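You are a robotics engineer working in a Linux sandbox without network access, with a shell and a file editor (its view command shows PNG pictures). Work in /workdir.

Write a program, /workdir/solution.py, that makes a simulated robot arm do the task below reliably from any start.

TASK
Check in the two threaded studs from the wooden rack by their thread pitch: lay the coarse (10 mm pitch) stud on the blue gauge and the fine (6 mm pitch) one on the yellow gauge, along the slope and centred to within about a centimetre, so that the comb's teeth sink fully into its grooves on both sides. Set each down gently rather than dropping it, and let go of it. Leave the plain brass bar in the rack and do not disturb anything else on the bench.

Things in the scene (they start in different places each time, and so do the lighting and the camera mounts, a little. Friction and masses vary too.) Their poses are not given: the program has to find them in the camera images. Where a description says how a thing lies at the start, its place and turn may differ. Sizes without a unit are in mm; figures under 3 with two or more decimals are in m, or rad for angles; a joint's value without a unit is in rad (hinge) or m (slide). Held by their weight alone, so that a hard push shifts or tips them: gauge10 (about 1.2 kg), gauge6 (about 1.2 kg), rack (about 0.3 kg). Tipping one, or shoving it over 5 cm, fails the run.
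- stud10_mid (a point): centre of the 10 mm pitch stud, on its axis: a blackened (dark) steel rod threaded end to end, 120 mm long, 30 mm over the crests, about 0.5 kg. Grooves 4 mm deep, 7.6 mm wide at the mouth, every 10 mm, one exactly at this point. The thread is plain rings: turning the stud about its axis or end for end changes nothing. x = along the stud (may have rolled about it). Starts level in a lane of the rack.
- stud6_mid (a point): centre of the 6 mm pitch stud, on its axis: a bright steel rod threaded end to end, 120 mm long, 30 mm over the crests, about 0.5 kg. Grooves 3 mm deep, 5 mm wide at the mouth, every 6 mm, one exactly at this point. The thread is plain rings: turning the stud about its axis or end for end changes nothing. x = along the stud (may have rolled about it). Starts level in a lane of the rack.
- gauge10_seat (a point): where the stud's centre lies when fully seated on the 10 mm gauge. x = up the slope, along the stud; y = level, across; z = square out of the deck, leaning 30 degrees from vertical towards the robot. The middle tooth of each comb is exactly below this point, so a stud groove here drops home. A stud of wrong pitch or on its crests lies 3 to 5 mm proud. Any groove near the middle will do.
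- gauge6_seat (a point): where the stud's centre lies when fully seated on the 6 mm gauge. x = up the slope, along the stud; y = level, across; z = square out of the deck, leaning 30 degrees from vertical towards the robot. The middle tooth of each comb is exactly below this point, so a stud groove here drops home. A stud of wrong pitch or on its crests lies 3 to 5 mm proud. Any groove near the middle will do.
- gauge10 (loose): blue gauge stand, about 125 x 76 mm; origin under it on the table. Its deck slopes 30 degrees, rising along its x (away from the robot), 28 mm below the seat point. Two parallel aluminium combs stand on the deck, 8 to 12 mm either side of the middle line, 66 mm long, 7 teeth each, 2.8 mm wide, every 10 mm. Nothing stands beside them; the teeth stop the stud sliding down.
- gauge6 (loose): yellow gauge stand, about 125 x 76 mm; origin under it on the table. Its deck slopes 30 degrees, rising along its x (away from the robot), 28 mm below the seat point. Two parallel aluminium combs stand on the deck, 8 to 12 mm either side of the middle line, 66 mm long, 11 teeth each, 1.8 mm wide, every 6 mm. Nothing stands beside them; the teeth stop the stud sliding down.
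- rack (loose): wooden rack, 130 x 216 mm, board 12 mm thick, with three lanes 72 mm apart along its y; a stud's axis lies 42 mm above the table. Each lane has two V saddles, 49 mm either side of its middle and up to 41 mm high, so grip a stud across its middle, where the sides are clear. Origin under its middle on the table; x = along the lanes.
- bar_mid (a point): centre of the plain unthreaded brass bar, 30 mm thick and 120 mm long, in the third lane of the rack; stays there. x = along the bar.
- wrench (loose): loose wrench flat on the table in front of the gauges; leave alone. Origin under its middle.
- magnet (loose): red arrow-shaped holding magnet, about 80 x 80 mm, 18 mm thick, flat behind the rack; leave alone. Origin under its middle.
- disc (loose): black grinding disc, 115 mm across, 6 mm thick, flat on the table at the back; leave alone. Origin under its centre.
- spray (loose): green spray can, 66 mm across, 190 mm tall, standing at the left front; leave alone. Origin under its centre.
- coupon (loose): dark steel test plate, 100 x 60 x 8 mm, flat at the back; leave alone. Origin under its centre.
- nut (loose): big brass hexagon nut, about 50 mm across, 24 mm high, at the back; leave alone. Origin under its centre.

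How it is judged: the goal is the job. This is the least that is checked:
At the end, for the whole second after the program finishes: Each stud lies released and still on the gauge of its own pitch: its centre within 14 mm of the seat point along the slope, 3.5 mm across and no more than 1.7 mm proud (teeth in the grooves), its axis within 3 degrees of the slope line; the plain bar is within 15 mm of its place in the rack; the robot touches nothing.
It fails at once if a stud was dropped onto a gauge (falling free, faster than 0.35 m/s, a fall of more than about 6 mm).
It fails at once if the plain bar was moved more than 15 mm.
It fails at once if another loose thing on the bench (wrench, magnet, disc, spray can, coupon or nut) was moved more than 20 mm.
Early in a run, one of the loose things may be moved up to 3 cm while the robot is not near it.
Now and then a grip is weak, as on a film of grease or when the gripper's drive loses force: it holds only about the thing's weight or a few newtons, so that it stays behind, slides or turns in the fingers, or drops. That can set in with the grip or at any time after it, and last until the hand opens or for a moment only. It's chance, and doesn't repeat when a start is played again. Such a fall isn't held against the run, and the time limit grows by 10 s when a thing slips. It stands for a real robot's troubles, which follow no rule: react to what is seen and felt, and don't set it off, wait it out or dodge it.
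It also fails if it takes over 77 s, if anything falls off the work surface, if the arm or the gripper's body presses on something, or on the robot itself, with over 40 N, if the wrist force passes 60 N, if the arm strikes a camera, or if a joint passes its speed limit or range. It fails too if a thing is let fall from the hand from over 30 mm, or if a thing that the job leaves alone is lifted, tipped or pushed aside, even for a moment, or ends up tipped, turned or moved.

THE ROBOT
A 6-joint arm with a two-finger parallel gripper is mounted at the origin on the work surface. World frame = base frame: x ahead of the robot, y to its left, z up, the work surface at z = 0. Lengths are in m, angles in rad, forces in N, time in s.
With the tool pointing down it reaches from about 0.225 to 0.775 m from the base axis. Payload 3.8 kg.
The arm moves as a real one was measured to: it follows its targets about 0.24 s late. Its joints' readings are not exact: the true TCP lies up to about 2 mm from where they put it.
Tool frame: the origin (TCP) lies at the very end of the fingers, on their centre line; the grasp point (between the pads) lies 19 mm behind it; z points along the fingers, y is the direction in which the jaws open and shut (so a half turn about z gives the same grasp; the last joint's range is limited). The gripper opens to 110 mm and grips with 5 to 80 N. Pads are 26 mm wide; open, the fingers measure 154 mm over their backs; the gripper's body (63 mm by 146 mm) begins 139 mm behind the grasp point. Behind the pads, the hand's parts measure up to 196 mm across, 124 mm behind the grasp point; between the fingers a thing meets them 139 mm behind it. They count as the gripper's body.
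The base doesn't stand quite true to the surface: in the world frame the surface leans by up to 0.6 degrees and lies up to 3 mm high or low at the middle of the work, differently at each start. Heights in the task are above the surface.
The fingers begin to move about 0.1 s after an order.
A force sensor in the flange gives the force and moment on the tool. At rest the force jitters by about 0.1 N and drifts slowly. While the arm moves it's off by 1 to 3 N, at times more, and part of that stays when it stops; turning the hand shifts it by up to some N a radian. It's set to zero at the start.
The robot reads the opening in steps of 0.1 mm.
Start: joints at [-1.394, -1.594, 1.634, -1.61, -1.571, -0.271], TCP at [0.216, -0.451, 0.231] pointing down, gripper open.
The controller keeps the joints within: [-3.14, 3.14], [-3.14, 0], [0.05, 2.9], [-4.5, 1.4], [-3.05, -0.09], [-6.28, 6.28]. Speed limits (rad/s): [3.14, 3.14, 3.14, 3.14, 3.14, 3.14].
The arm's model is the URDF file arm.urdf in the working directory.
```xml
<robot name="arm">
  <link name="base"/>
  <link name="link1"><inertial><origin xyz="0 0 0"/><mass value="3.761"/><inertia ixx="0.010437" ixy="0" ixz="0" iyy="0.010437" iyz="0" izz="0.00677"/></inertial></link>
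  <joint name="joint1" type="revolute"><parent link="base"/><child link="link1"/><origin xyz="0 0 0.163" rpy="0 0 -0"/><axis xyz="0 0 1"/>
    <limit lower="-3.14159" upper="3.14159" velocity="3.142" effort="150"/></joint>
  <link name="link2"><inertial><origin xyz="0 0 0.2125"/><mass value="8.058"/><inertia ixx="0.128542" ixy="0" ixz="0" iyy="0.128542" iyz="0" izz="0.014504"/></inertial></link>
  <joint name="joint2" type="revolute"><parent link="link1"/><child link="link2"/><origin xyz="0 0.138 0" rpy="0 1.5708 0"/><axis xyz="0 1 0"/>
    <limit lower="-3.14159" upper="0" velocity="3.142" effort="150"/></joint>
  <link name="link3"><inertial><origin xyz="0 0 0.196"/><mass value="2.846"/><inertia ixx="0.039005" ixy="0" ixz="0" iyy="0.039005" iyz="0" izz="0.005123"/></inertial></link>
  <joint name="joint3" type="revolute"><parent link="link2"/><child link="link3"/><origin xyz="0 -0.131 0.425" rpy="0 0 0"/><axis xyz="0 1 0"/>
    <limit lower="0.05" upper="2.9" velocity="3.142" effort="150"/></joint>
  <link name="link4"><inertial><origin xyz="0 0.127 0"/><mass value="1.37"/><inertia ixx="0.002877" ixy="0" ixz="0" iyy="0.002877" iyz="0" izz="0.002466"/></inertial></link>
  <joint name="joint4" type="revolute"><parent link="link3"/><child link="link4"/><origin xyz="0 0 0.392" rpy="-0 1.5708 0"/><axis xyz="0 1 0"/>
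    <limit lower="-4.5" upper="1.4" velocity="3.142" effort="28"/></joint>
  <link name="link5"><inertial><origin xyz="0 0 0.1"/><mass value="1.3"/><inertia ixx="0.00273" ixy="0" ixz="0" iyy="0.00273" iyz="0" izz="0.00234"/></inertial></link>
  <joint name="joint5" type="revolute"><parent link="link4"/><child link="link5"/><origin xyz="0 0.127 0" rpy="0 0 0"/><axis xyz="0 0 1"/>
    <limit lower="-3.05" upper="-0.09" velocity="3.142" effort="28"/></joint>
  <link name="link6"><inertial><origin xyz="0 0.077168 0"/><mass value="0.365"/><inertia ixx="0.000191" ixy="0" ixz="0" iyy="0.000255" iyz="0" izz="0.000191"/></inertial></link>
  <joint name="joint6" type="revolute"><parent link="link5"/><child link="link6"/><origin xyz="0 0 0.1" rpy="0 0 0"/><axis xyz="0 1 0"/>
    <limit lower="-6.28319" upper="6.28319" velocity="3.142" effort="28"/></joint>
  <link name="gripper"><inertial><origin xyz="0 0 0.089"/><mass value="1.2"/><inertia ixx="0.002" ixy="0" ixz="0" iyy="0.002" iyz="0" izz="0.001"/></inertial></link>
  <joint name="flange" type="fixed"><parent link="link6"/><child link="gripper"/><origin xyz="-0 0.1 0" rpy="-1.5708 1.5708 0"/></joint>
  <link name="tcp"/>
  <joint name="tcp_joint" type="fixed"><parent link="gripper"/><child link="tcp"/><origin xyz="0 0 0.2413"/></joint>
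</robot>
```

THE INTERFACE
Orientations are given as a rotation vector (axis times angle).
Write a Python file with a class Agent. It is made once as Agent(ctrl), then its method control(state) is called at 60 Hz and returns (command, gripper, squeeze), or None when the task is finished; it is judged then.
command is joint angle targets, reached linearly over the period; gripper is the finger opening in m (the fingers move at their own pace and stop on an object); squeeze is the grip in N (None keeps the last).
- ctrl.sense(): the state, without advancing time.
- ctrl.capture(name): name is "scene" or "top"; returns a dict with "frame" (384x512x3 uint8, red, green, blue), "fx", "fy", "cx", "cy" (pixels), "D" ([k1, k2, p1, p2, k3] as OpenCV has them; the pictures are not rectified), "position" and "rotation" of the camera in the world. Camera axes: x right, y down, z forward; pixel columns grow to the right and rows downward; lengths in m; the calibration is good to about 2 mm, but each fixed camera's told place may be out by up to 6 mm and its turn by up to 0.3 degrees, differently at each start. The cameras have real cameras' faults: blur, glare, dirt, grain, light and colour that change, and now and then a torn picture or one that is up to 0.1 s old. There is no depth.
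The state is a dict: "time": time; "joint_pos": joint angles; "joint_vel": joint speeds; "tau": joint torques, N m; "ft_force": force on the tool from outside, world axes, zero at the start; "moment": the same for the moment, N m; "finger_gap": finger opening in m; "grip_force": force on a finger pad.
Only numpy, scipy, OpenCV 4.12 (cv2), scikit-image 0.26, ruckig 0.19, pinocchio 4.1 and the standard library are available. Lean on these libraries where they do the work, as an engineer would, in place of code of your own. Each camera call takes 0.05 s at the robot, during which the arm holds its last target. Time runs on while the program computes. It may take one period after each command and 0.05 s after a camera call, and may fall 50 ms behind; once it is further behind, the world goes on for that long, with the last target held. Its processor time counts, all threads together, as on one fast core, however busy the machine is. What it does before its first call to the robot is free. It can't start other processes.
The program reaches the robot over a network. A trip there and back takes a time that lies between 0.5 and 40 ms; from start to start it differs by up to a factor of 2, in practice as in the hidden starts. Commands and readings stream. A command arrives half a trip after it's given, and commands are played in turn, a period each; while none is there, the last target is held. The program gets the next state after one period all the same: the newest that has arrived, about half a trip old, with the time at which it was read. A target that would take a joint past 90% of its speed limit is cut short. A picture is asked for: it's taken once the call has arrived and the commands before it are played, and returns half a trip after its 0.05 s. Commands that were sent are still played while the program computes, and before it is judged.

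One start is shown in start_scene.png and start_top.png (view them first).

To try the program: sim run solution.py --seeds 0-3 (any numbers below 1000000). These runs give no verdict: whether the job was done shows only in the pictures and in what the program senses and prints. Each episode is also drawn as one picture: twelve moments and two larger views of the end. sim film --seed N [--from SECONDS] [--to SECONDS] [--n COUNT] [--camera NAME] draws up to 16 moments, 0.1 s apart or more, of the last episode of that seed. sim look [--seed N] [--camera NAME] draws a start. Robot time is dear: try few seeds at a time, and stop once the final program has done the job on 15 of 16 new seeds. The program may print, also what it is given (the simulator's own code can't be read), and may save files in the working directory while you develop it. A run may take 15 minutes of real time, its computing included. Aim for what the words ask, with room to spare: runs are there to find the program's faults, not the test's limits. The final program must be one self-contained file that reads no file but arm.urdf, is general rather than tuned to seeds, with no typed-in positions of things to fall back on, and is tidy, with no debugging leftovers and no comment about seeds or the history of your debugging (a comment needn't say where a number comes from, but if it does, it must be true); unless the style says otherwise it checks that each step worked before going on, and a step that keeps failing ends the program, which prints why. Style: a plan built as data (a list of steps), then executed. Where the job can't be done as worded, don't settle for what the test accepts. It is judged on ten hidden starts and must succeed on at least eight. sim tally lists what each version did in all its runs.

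```bash
cd /workdir; ls -la; sim --help; sim run --help; nproc
```

View /workdir/start_scene.png

View /workdir/start_top.png

```text
total 500
drwxr-xr-x  3 agent agent   4096 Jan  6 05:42 .
drwxr-xr-x 23 root  root    4096 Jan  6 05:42 ..
-rw-r--r--  1 agent agent   2853 Jan  1  1970 arm.urdf
drwxr-xr-x  2 agent agent   4096 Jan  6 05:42 pics
-rw-r--r--  1 agent agent 223171 Jan  1  1970 start_scene.png
-rw-r--r--  1 agent agent 267571 Jan  1  1970 start_top.png
usage: sim [-h] {run,look,film,tally} ...

positional arguments:
  {run,look,film,tally}

options:
  -h, --help            show this help message and exit
usage: sim run [-h] [--seeds SEEDS] [--film] program

positional arguments:
  program

options:
  -h, --help     show this help message and exit
  --seeds SEEDS
  --film
4
```

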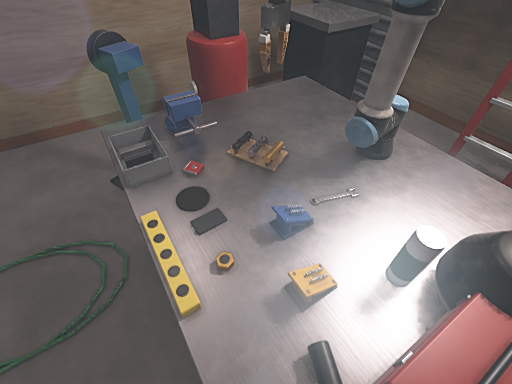

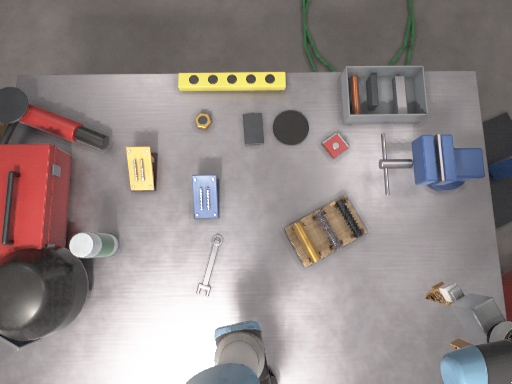

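```bash
cd /workdir; ls -la . pics; sim look --help; sim film --help; sim tally; python3 -c "import matplotlib; print(matplotlib.__version__)"; python3 -V
```

```text
.:
total 500
drwxr-xr-x  3 agent agent   4096 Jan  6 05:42 .
drwxr-xr-x 23 root  root    4096 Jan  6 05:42 ..
-rw-r--r--  1 agent agent   2853 Jan  1  1970 arm.urdf
drwxr-xr-x  2 agent agent   4096 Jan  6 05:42 pics
-rw-r--r--  1 agent agent 223171 Jan  1  1970 start_scene.png
-rw-r--r--  1 agent agent 267571 Jan  1  1970 start_top.png

pics:
total 8
drwxr-xr-x 2 agent agent 4096 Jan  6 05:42 .
drwxr-xr-x 3 agent agent 4096 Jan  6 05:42 ..
usage: sim look [-h] [--seed SEED] [--camera CAMERA]

options:
  -h, --help       show this help message and exit
  --seed SEED
  --camera CAMERA
usage: sim film [-h] [--seed SEED] [--from START] [--to STOP] [--n N]
                [--camera CAMERA]

options:
  -h, --help       show this help message and exit
  --seed SEED
  --from START
  --to STOP
  --n N
  --camera CAMERA
no runs yet
Python 3.13.15
Traceback (most recent call last):
  File "<string>", line 1, in <module>
    import matplotlib; print(matplotlib.__version__)
    ^^^^^^^^^^^^^^^^^
ModuleNotFoundError: No module named 'matplotlib'
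```

```bash
cd /workdir; mkdir -p dev data; cat > dev/cap.py <<'E'
import numpy as np, pickle, os, time
class Agent:
    def __init__(s, ctrl):
        s.c=ctrl
    def control(s, st):
        d={n:[s.c.capture(n) for _ in range(4)] for n in ("top","scene")}
        d['st']=st
        k="%.5f"%d['top'][0]['position'][0]
        pickle.dump(d,open(f"/workdir/data/cap_{k}.pkl","wb"))
        print(k, st)
        for n in ("top","scene"): print({a:b for a,b in d[n][0].items() if a!='frame'})
        return None
E
time sim run dev/cap.py --seeds 0-7; ls data pics
```

```text
seed 0: ran (1.77 s)
  peaks (forces smoothed over 0.04 s; joint_speed as a share of its limit): {'wrist_N': 0.05, 'joint_speed': 0.0}
  printed:
    0.39770 {'time': 0.0, 'joint_pos': array([-1.394304, -1.594296,  1.6338  , -1.610304, -1.5708  , -0.271308]), 'joint_vel': array([ 6.57323889e-05, -2.94557126e-04, -9.07430865e-04, -3.36626496e-04,
           -9.96378906e-04, -1.29413146e-04]), 'tau': array([-1.00611206e-01, -2.31387607e+01, -2.45847456e+01, -2.83555051e+00,
            4.13030719e-03,  2.59191140e-03]), 'ft_force': array([0., 0., 0.]), 'moment': array([-7.22273806e-05, -1.01626232e-03,  6.14747646e-04]), 'grip_force': 0.0, 'finger_gap': 0.11055000000000001}
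    {'fx': 391.672, 'fy': 391.672, 'cx': 253.02800000000002, 'cy': 173.652, 'D': array([0., 0., 0., 0., 0.]), 'position': array([ 0.39769628, -0.02125297,  1.21589971]), 'rotation': array([-2.13953075,  2.11720006, -0.17812456])}
    {'fx': 263.04, 'fy': 263.04, 'cx': 255.5, 'cy': 191.5, 'D': array([-0.0076,  0.0103,  0.    ,  0.    ,  0.    ]), 'position': array([0.90219207, 0.45144395, 0.67048522]), 'rotation': array([-0.7749533 , -2.62166927,  1.03251902])}
seed 1: ran (1.77 s)
  peaks (forces smoothed over 0.04 s; joint_speed as a share of its limit): {'wrist_N': 0.04, 'joint_speed': 0.0}
  printed:
    0.40674 {'time': 0.0, 'joint_pos': array([-1.394304, -1.594296,  1.6338  , -1.610304, -1.5708  , -0.271296]), 'joint_vel': array([-2.69848903e-04, -3.29324872e-06, -8.73865758e-04,  6.91688939e-04,
            8.66487557e-04,  1.11819640e-03]), 'tau': array([ 1.89356917e-01, -2.33440283e+01, -2.45649566e+01, -2.82248541e+00,
            3.50409622e-02,  6.00137068e-03]), 'ft_force': array([0., 0., 0.]), 'moment': array([0.01177906, 0.00785225, 0.00443848]), 'grip_force': 0.0, 'finger_gap': 0.11055000000000001}
    {'fx': 391.672, 'fy': 391.672, 'cx': 253.02800000000002, 'cy': 173.652, 'D': array([0., 0., 0., 0., 0.]), 'position': array([0.40674417, 0.00684518, 1.19661505]), 'rotation': array([-2.162205  ,  2.12641975, -0.21050076])}
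    {'fx': 263.04, 'fy': 263.04, 'cx': 255.5, 'cy': 191.5, 'D': array([-0.0076,  0.0103,  0.    ,  0.    ,  0.    ]), 'position': array([0.89172749, 0.47628096, 0.6629269 ]), 'rotation': array([-0.71661063, -2.66952215,  1.05805258])}
seed 2: ran (1.77 s)
  peaks (forces smoothed over 0.04 s; joint_speed as a share of its limit): {'wrist_N': 0.02, 'joint_speed': 0.0}
  printed:
    0.39255 {'time': 0.0, 'joint_pos': array([-1.394292, -1.594296,  1.6338  , -1.610304, -1.5708  , -0.271296]), 'joint_vel': array([-2.41173214e-05, -3.37530924e-04,  6.51529864e-04, -9.75785335e-05,
            1.01751231e-03, -8.51727339e-04]), 'tau': array([-1.67667265e-01, -2.31093111e+01, -2.45887641e+01, -2.83800601e+00,
           -8.16798242e-04, -4.71083489e-03]), 'ft_force': array([0., 0., 0.]), 'moment': array([-0.00018082,  0.00171124,  0.00129043]), 'grip_force': 0.0, 'finger_gap': 0.11055000000000001}
    {'fx': 391.672, 'fy': 391.672, 'cx': 253.02800000000002, 'cy': 173.652, 'D': array([0., 0., 0., 0., 0.]), 'position': array([ 0.39255236, -0.03076578,  1.19529264]), 'rotation': array([-2.11197204,  2.1139051 , -0.14467693])}
    {'fx': 263.04, 'fy': 263.04, 'cx': 255.5, 'cy': 191.5, 'D': array([-0.0076,  0.0103,  0.    ,  0.    ,  0.    ]), 'position': array([0.87342993, 0.47681802, 0.66309599]), 'rotation': array([-0.67468533, -2.66263737,  1.05567925])}
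seed 3: ran (1.76 s)
  peaks (forces smoothed over 0.04 s; joint_speed as a share of its limit): {'wrist_N': 0.03, 'joint_speed': 0.0}
  printed:
    0.41190 {'time': 0.0, 'joint_pos': array([-1.394304, -1.594296,  1.6338  , -1.610304, -1.5708  , -0.271296]), 'joint_vel': array([-0.00091767,  0.00064483,  0.0001315 ,  0.00052549, -0.00042774,
           -0.00067139]), 'tau': array([-2.54322180e-01, -2.33502567e+01, -2.45702813e+01, -2.81645819e+00,
           -1.69743084e-02, -9.24333926e-04]), 'ft_force': array([0., 0., 0.]), 'moment': array([-0.009273  ,  0.00145241,  0.00706904]), 'grip_force': 0.0, 'finger_gap': 0.11055000000000001}
    {'fx': 391.672, 'fy': 391.672, 'cx': 253.02800000000002, 'cy': 173.652, 'D': array([0., 0., 0., 0., 0.]), 'position': array([ 0.41189568, -0.03080969,  1.22411826]), 'rotation': array([-2.15742485,  2.12887988, -0.14097705])}
    {'fx': 263.04, 'fy': 263.04, 'cx': 255.5, 'cy': 191.5, 'D': array([-0.0076,  0.0103,  0.    ,  0.    ,  0.    ]), 'position': array([0.88522243, 0.48008303, 0.66136695]), 'rotation': array([-0.70556101, -2.64621313,  1.10758263])}
seed 4: ran (1.77 s)
  peaks (forces smoothed over 0.04 s; joint_speed as a share of its limit): {'wrist_N': 0.03, 'joint_speed': 0.0}
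  printed:
    0.41946 {'time': 0.0, 'joint_pos': array([-1.394304, -1.594296,  1.6338  , -1.610304, -1.5708  , -0.271296]), 'joint_vel': array([-9.80887173e-05,  2.25229411e-04,  7.59324647e-05, -4.70104081e-04,
           -2.31638628e-04,  6.42864658e-05]), 'tau': array([ 1.63545290e-01, -2.34246670e+01, -2.45647563e+01, -2.81659071e+00,
            1.70522834e-02, -3.61108742e-03]), 'ft_force': array([0., 0., 0.]), 'moment': array([ 0.00164496, -0.00307662,  0.01439706]), 'grip_force': 0.0, 'finger_gap': 0.11055000000000001}
    {'fx': 391.672, 'fy': 391.672, 'cx': 253.02800000000002, 'cy': 173.652, 'D': array([0., 0., 0., 0., 0.]), 'position': array([ 0.4194595 , -0.0195758 ,  1.22229592]), 'rotation': array([-2.10455491,  2.16474592, -0.17817421])}
    {'fx': 263.04, 'fy': 263.04, 'cx': 255.5, 'cy': 191.5, 'D': array([-0.0076,  0.0103,  0.    ,  0.    ,  0.    ]), 'position': array([0.92062246, 0.4723295 , 0.6556495 ]), 'rotation': array([-0.76142191, -2.56059876,  1.10754439])}
seed 5: ran (1.79 s)
  peaks (forces smoothed over 0.04 s; joint_speed as a share of its limit): {'wrist_N': 0.05, 'joint_speed': 0.0}
  printed:
    0.40095 {'time': 0.0, 'joint_pos': array([-1.394304, -1.594296,  1.6338  , -1.610304, -1.5708  , -0.271296]), 'joint_vel': array([ 1.60605039e-05,  9.45587625e-04, -1.26893732e-03, -2.72072978e-04,
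           -2.81107575e-05,  2.08032995e-04]), 'tau': array([-1.62784942e-01, -2.30412126e+01, -2.46033784e+01, -2.83781839e+00,
           -4.14635803e-03,  2.97636922e-03]), 'ft_force': array([0., 0., 0.]), 'moment': array([-0.0138556 , -0.00487317, -0.00118208]), 'grip_force': 0.0, 'finger_gap': 0.11055000000000001}
    {'fx': 391.672, 'fy': 391.672, 'cx': 253.02800000000002, 'cy': 173.652, 'D': array([0., 0., 0., 0., 0.]), 'position': array([ 0.40095272, -0.02457675,  1.22534327]), 'rotation': array([-2.12764086,  2.14280013, -0.17208529])}
    {'fx': 263.04, 'fy': 263.04, 'cx': 255.5, 'cy': 191.5, 'D': array([-0.0076,  0.0103,  0.    ,  0.    ,  0.    ]), 'position': array([0.91438011, 0.46909102, 0.66464046]), 'rotation': array([-0.72227301, -2.62231675,  1.09021082])}
seed 6: ran (1.79 s)
  peaks (forces smoothed over 0.04 s; joint_speed as a share of its limit): {'wrist_N': 0.04, 'joint_speed': 0.0}
  printed:
    0.40101 {'time': 0.0, 'joint_pos': array([-1.394304, -1.594296,  1.6338  , -1.610304, -1.5708  , -0.271296]), 'joint_vel': array([-1.06960873e-03,  8.23352029e-04,  3.02189123e-04, -8.08020107e-04,
           -6.66423202e-05,  3.17216878e-04]), 'tau': array([ 1.14620768e-01, -2.32680648e+01, -2.45760706e+01, -2.81995313e+00,
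            3.06517313e-02,  2.86445706e-03]), 'ft_force': array([0., 0., 0.]), 'moment': array([ 0.00171375, -0.00927239,  0.00639365]), 'grip_force': 0.0, 'finger_gap': 0.11055000000000001}
    {'fx': 391.672, 'fy': 391.672, 'cx': 253.02800000000002, 'cy': 173.652, 'D': array([0., 0., 0., 0., 0.]), 'position': array([ 0.40100856, -0.01193757,  1.19715413]), 'rotation': array([-2.14964066,  2.10811515, -0.20951022])}
    {'fx': 263.04, 'fy': 263.04, 'cx': 255.5, 'cy': 191.5, 'D': array([-0.0076,  0.0103,  0.    ,  0.    ,  0.    ]), 'position': array([0.90891653, 0.48196128, 0.67131672]), 'rotation': array([-0.74454091, -2.61335691,  1.05923705])}
seed 7: ran (1.77 s)
  peaks (forces smoothed over 0.04 s; joint_speed as a share of its limit): {'wrist_N': 0.02, 'joint_speed': 0.0}
  printed:
    0.37748 {'time': 0.0, 'joint_pos': array([-1.394304, -1.594296,  1.6338  , -1.610304, -1.5708  , -0.271296]), 'joint_vel': array([-9.70551615e-04, -3.34223152e-04,  3.69841060e-04, -1.57721215e-05,
            7.96664643e-04, -4.71584537e-04]), 'tau': array([-2.51784132e-01, -2.30795106e+01, -2.45962713e+01, -2.82499332e+00,
           -1.38590469e-02, -8.95722271e-03]), 'ft_force': array([0., 0., 0.]), 'moment': array([ 0.01092681, -0.00380863, -0.01008877]), 'grip_force': 0.0, 'finger_gap': 0.11055000000000001}
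    {'fx': 391.672, 'fy': 391.672, 'cx': 253.02800000000002, 'cy': 173.652, 'D': array([0., 0., 0., 0., 0.]), 'position': array([ 0.37747849, -0.02412317,  1.20329977]), 'rotation': array([-2.13566073,  2.07953272, -0.18392221])}
    {'fx': 263.04, 'fy': 263.04, 'cx': 255.5, 'cy': 191.5, 'D': array([-0.0076,  0.0103,  0.    ,  0.    ,  0.    ]), 'position': array([0.87228706, 0.45810862, 0.64815509]), 'rotation': array([-0.74622149, -2.65698111,  1.06543371])}
8 run
data:
cap_0.37748.pkl
cap_0.39255.pkl
cap_0.39770.pkl
cap_0.40095.pkl
cap_0.40101.pkl
cap_0.40674.pkl
cap_0.41190.pkl
cap_0.41946.pkl

pics:

real	0m13.197s
user	0m0.029s
sys	0m0.003s
```

```bash
cd /workdir; i=0; for k in 0.39770 0.40674 0.39255 0.41190 0.41946 0.40095 0.40101 0.37748; do mv data/cap_$k.pkl data/s$i.pkl; i=$((i+1)); done
cat > dev/view.py <<'E'
import pickle, numpy as np, cv2
for n in ("top","scene"):
    ims=[pickle.load(open(f"data/s{i}.pkl","rb"))[n][0]['frame'] for i in range(8)]
    ims.append(ims[0]*0)
    cv2.imwrite(f"pics/all_{n}.png",np.vstack([np.hstack(ims[i*3:i*3+3]) for i in range(3)])[:,:,::-1])
E
python3 dev/view.py
```

View /workdir/pics/all_top.png

View /workdir/pics/all_scene.png

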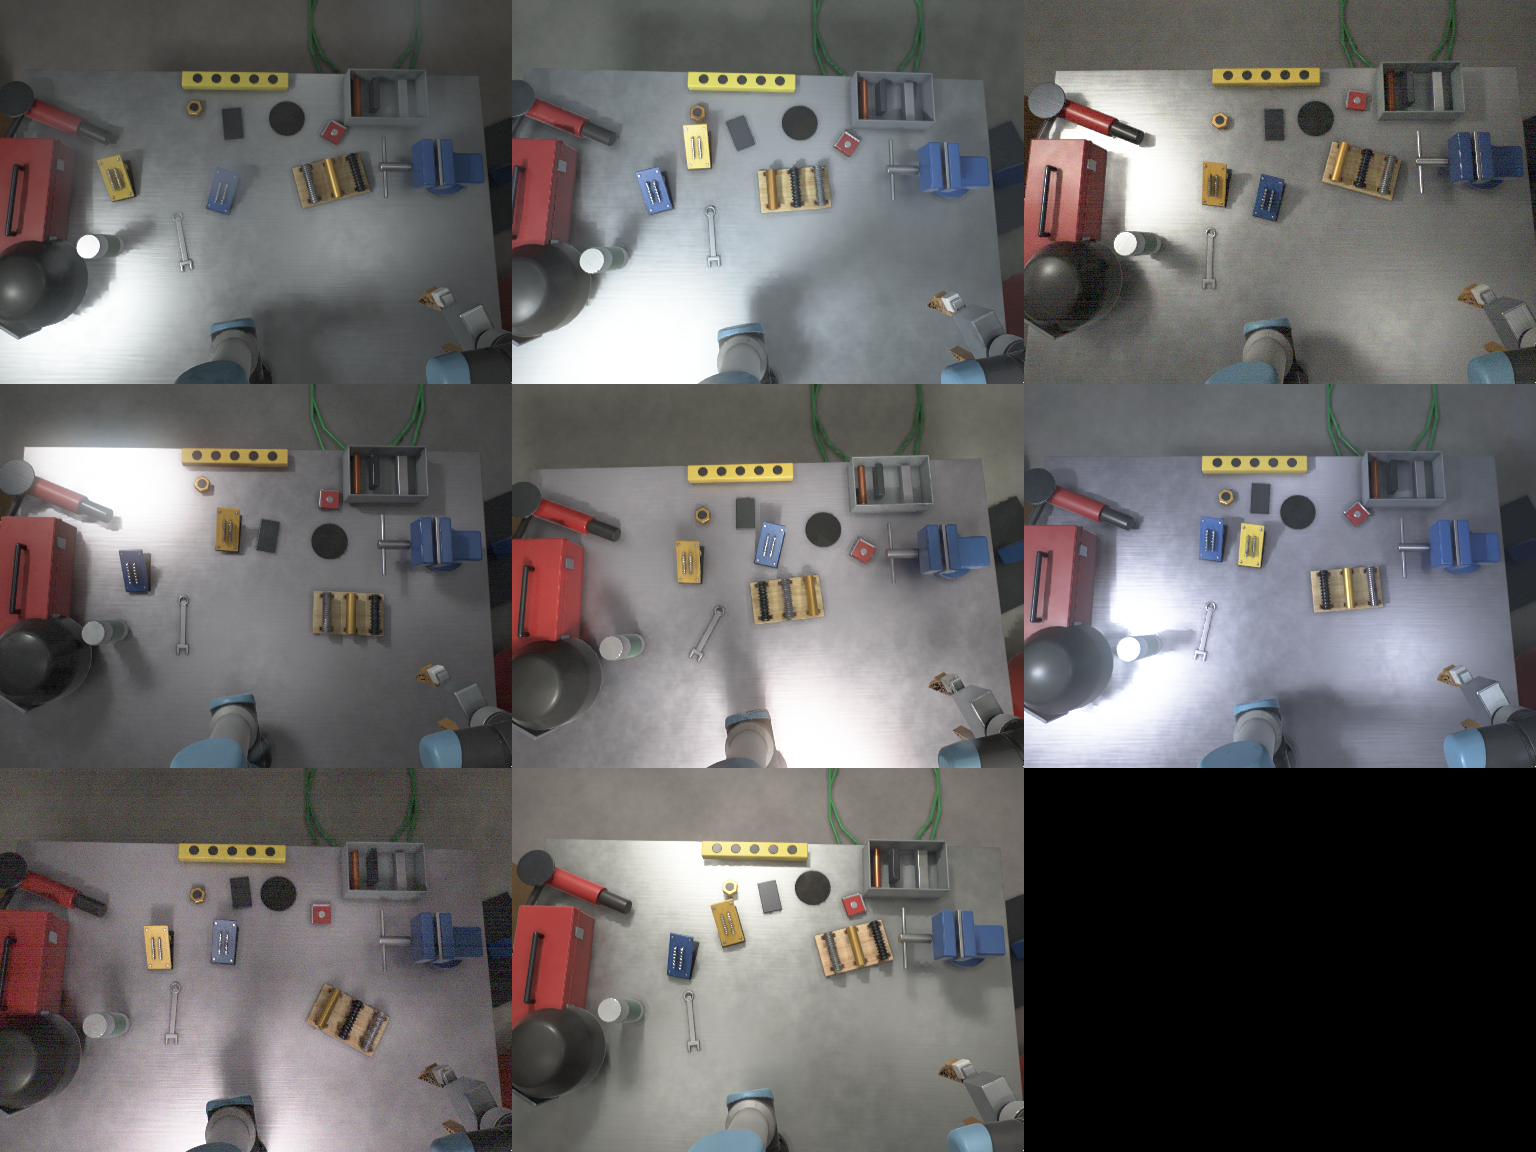

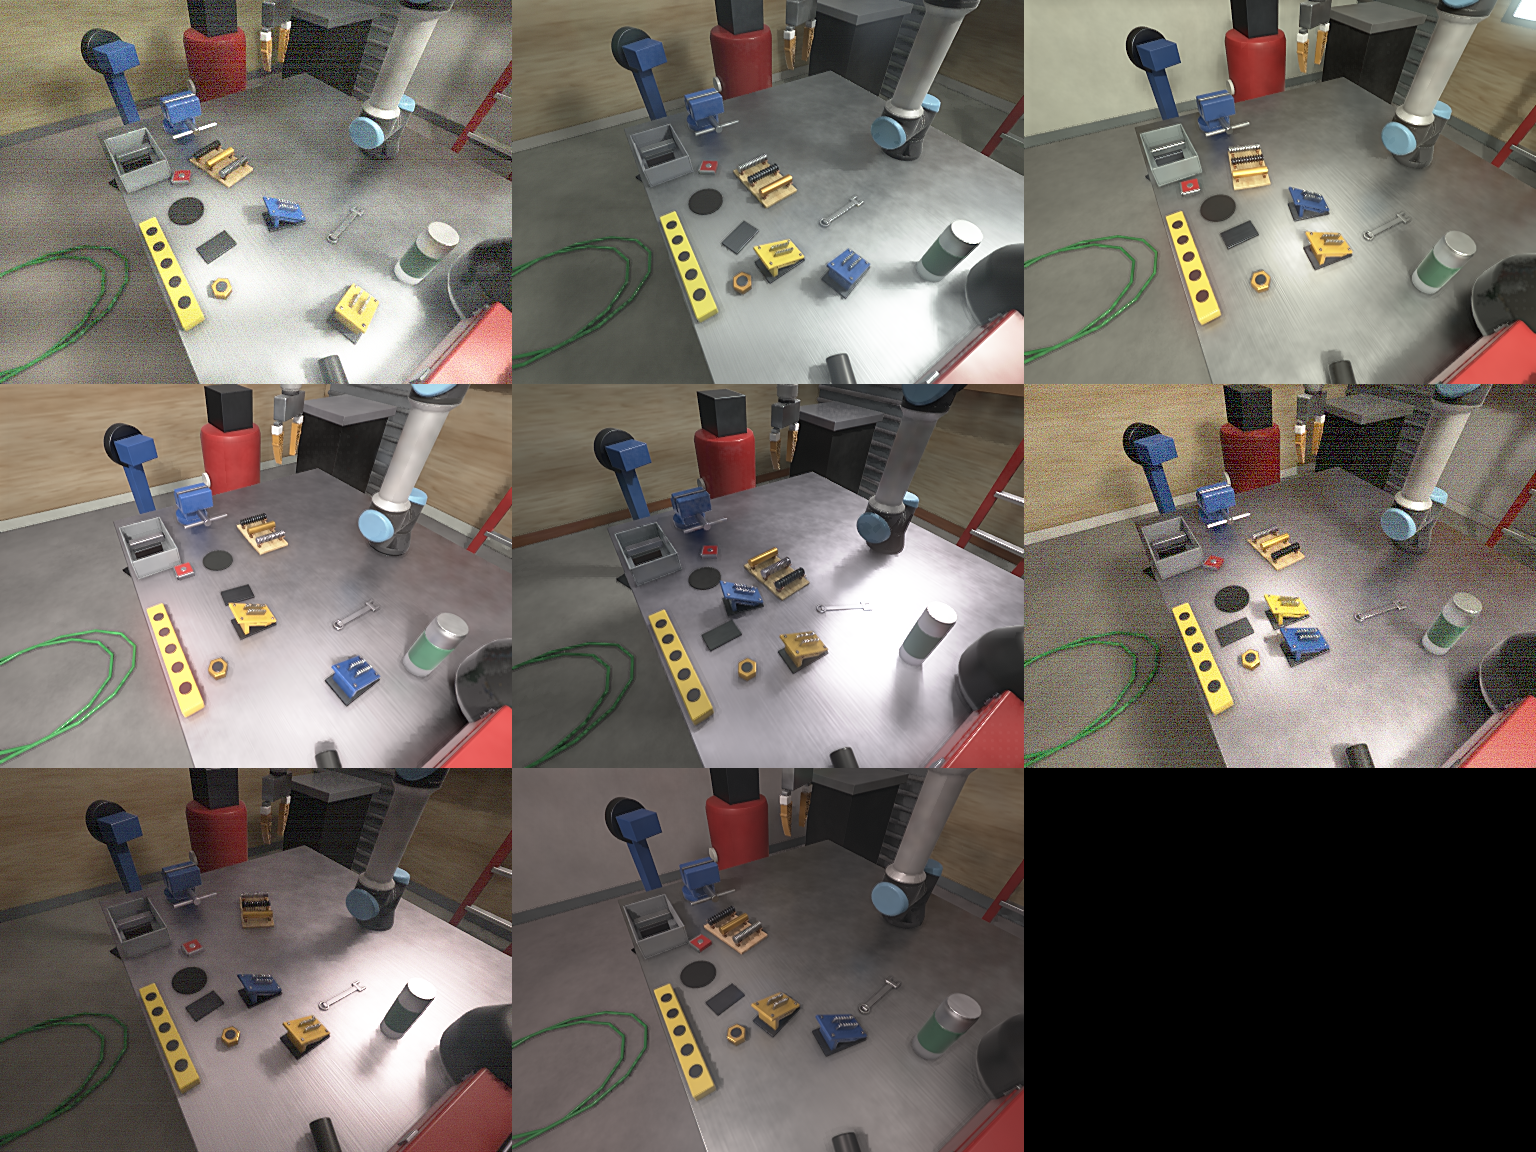

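```bash
cd /workdir; cat > dev/zoom.py <<'E'
import pickle, numpy as np, cv2
P={1:dict(top=[(185,146),(143,191),(283,188)],scene=[(267,258),(335,272),(254,182)]),
3:dict(top=[(228,145),(135,187),(348,229)],scene=[(253,234),(352,294),(262,150)]),
4:dict(top=[(177,178),(257,161),(275,214)],scene=[(291,266),(230,213),(265,190)]),
7:dict(top=[(216,155),(170,188),(341,180)],scene=[(264,244),(328,264),(224,160)])}
rows=[]
for i,p in P.items():
    d=pickle.load(open(f"data/s{i}.pkl","rb")); r=[]
    for n in p:
        im=np.mean([c['frame'] for c in d[n]],0).astype(np.uint8)
        for k,(u,v) in enumerate(p[n]):
            h=32 if k<2 else 44
            r.append(cv2.resize(im[v-h:v+h,u-h:u+h],(320,320),interpolation=cv2.INTER_CUBIC))
    rows.append(np.hstack(r))
cv2.imwrite("pics/z.png",np.vstack(rows)[:,:,::-1])
E
python3 dev/zoom.py
```

View /workdir/pics/z.png

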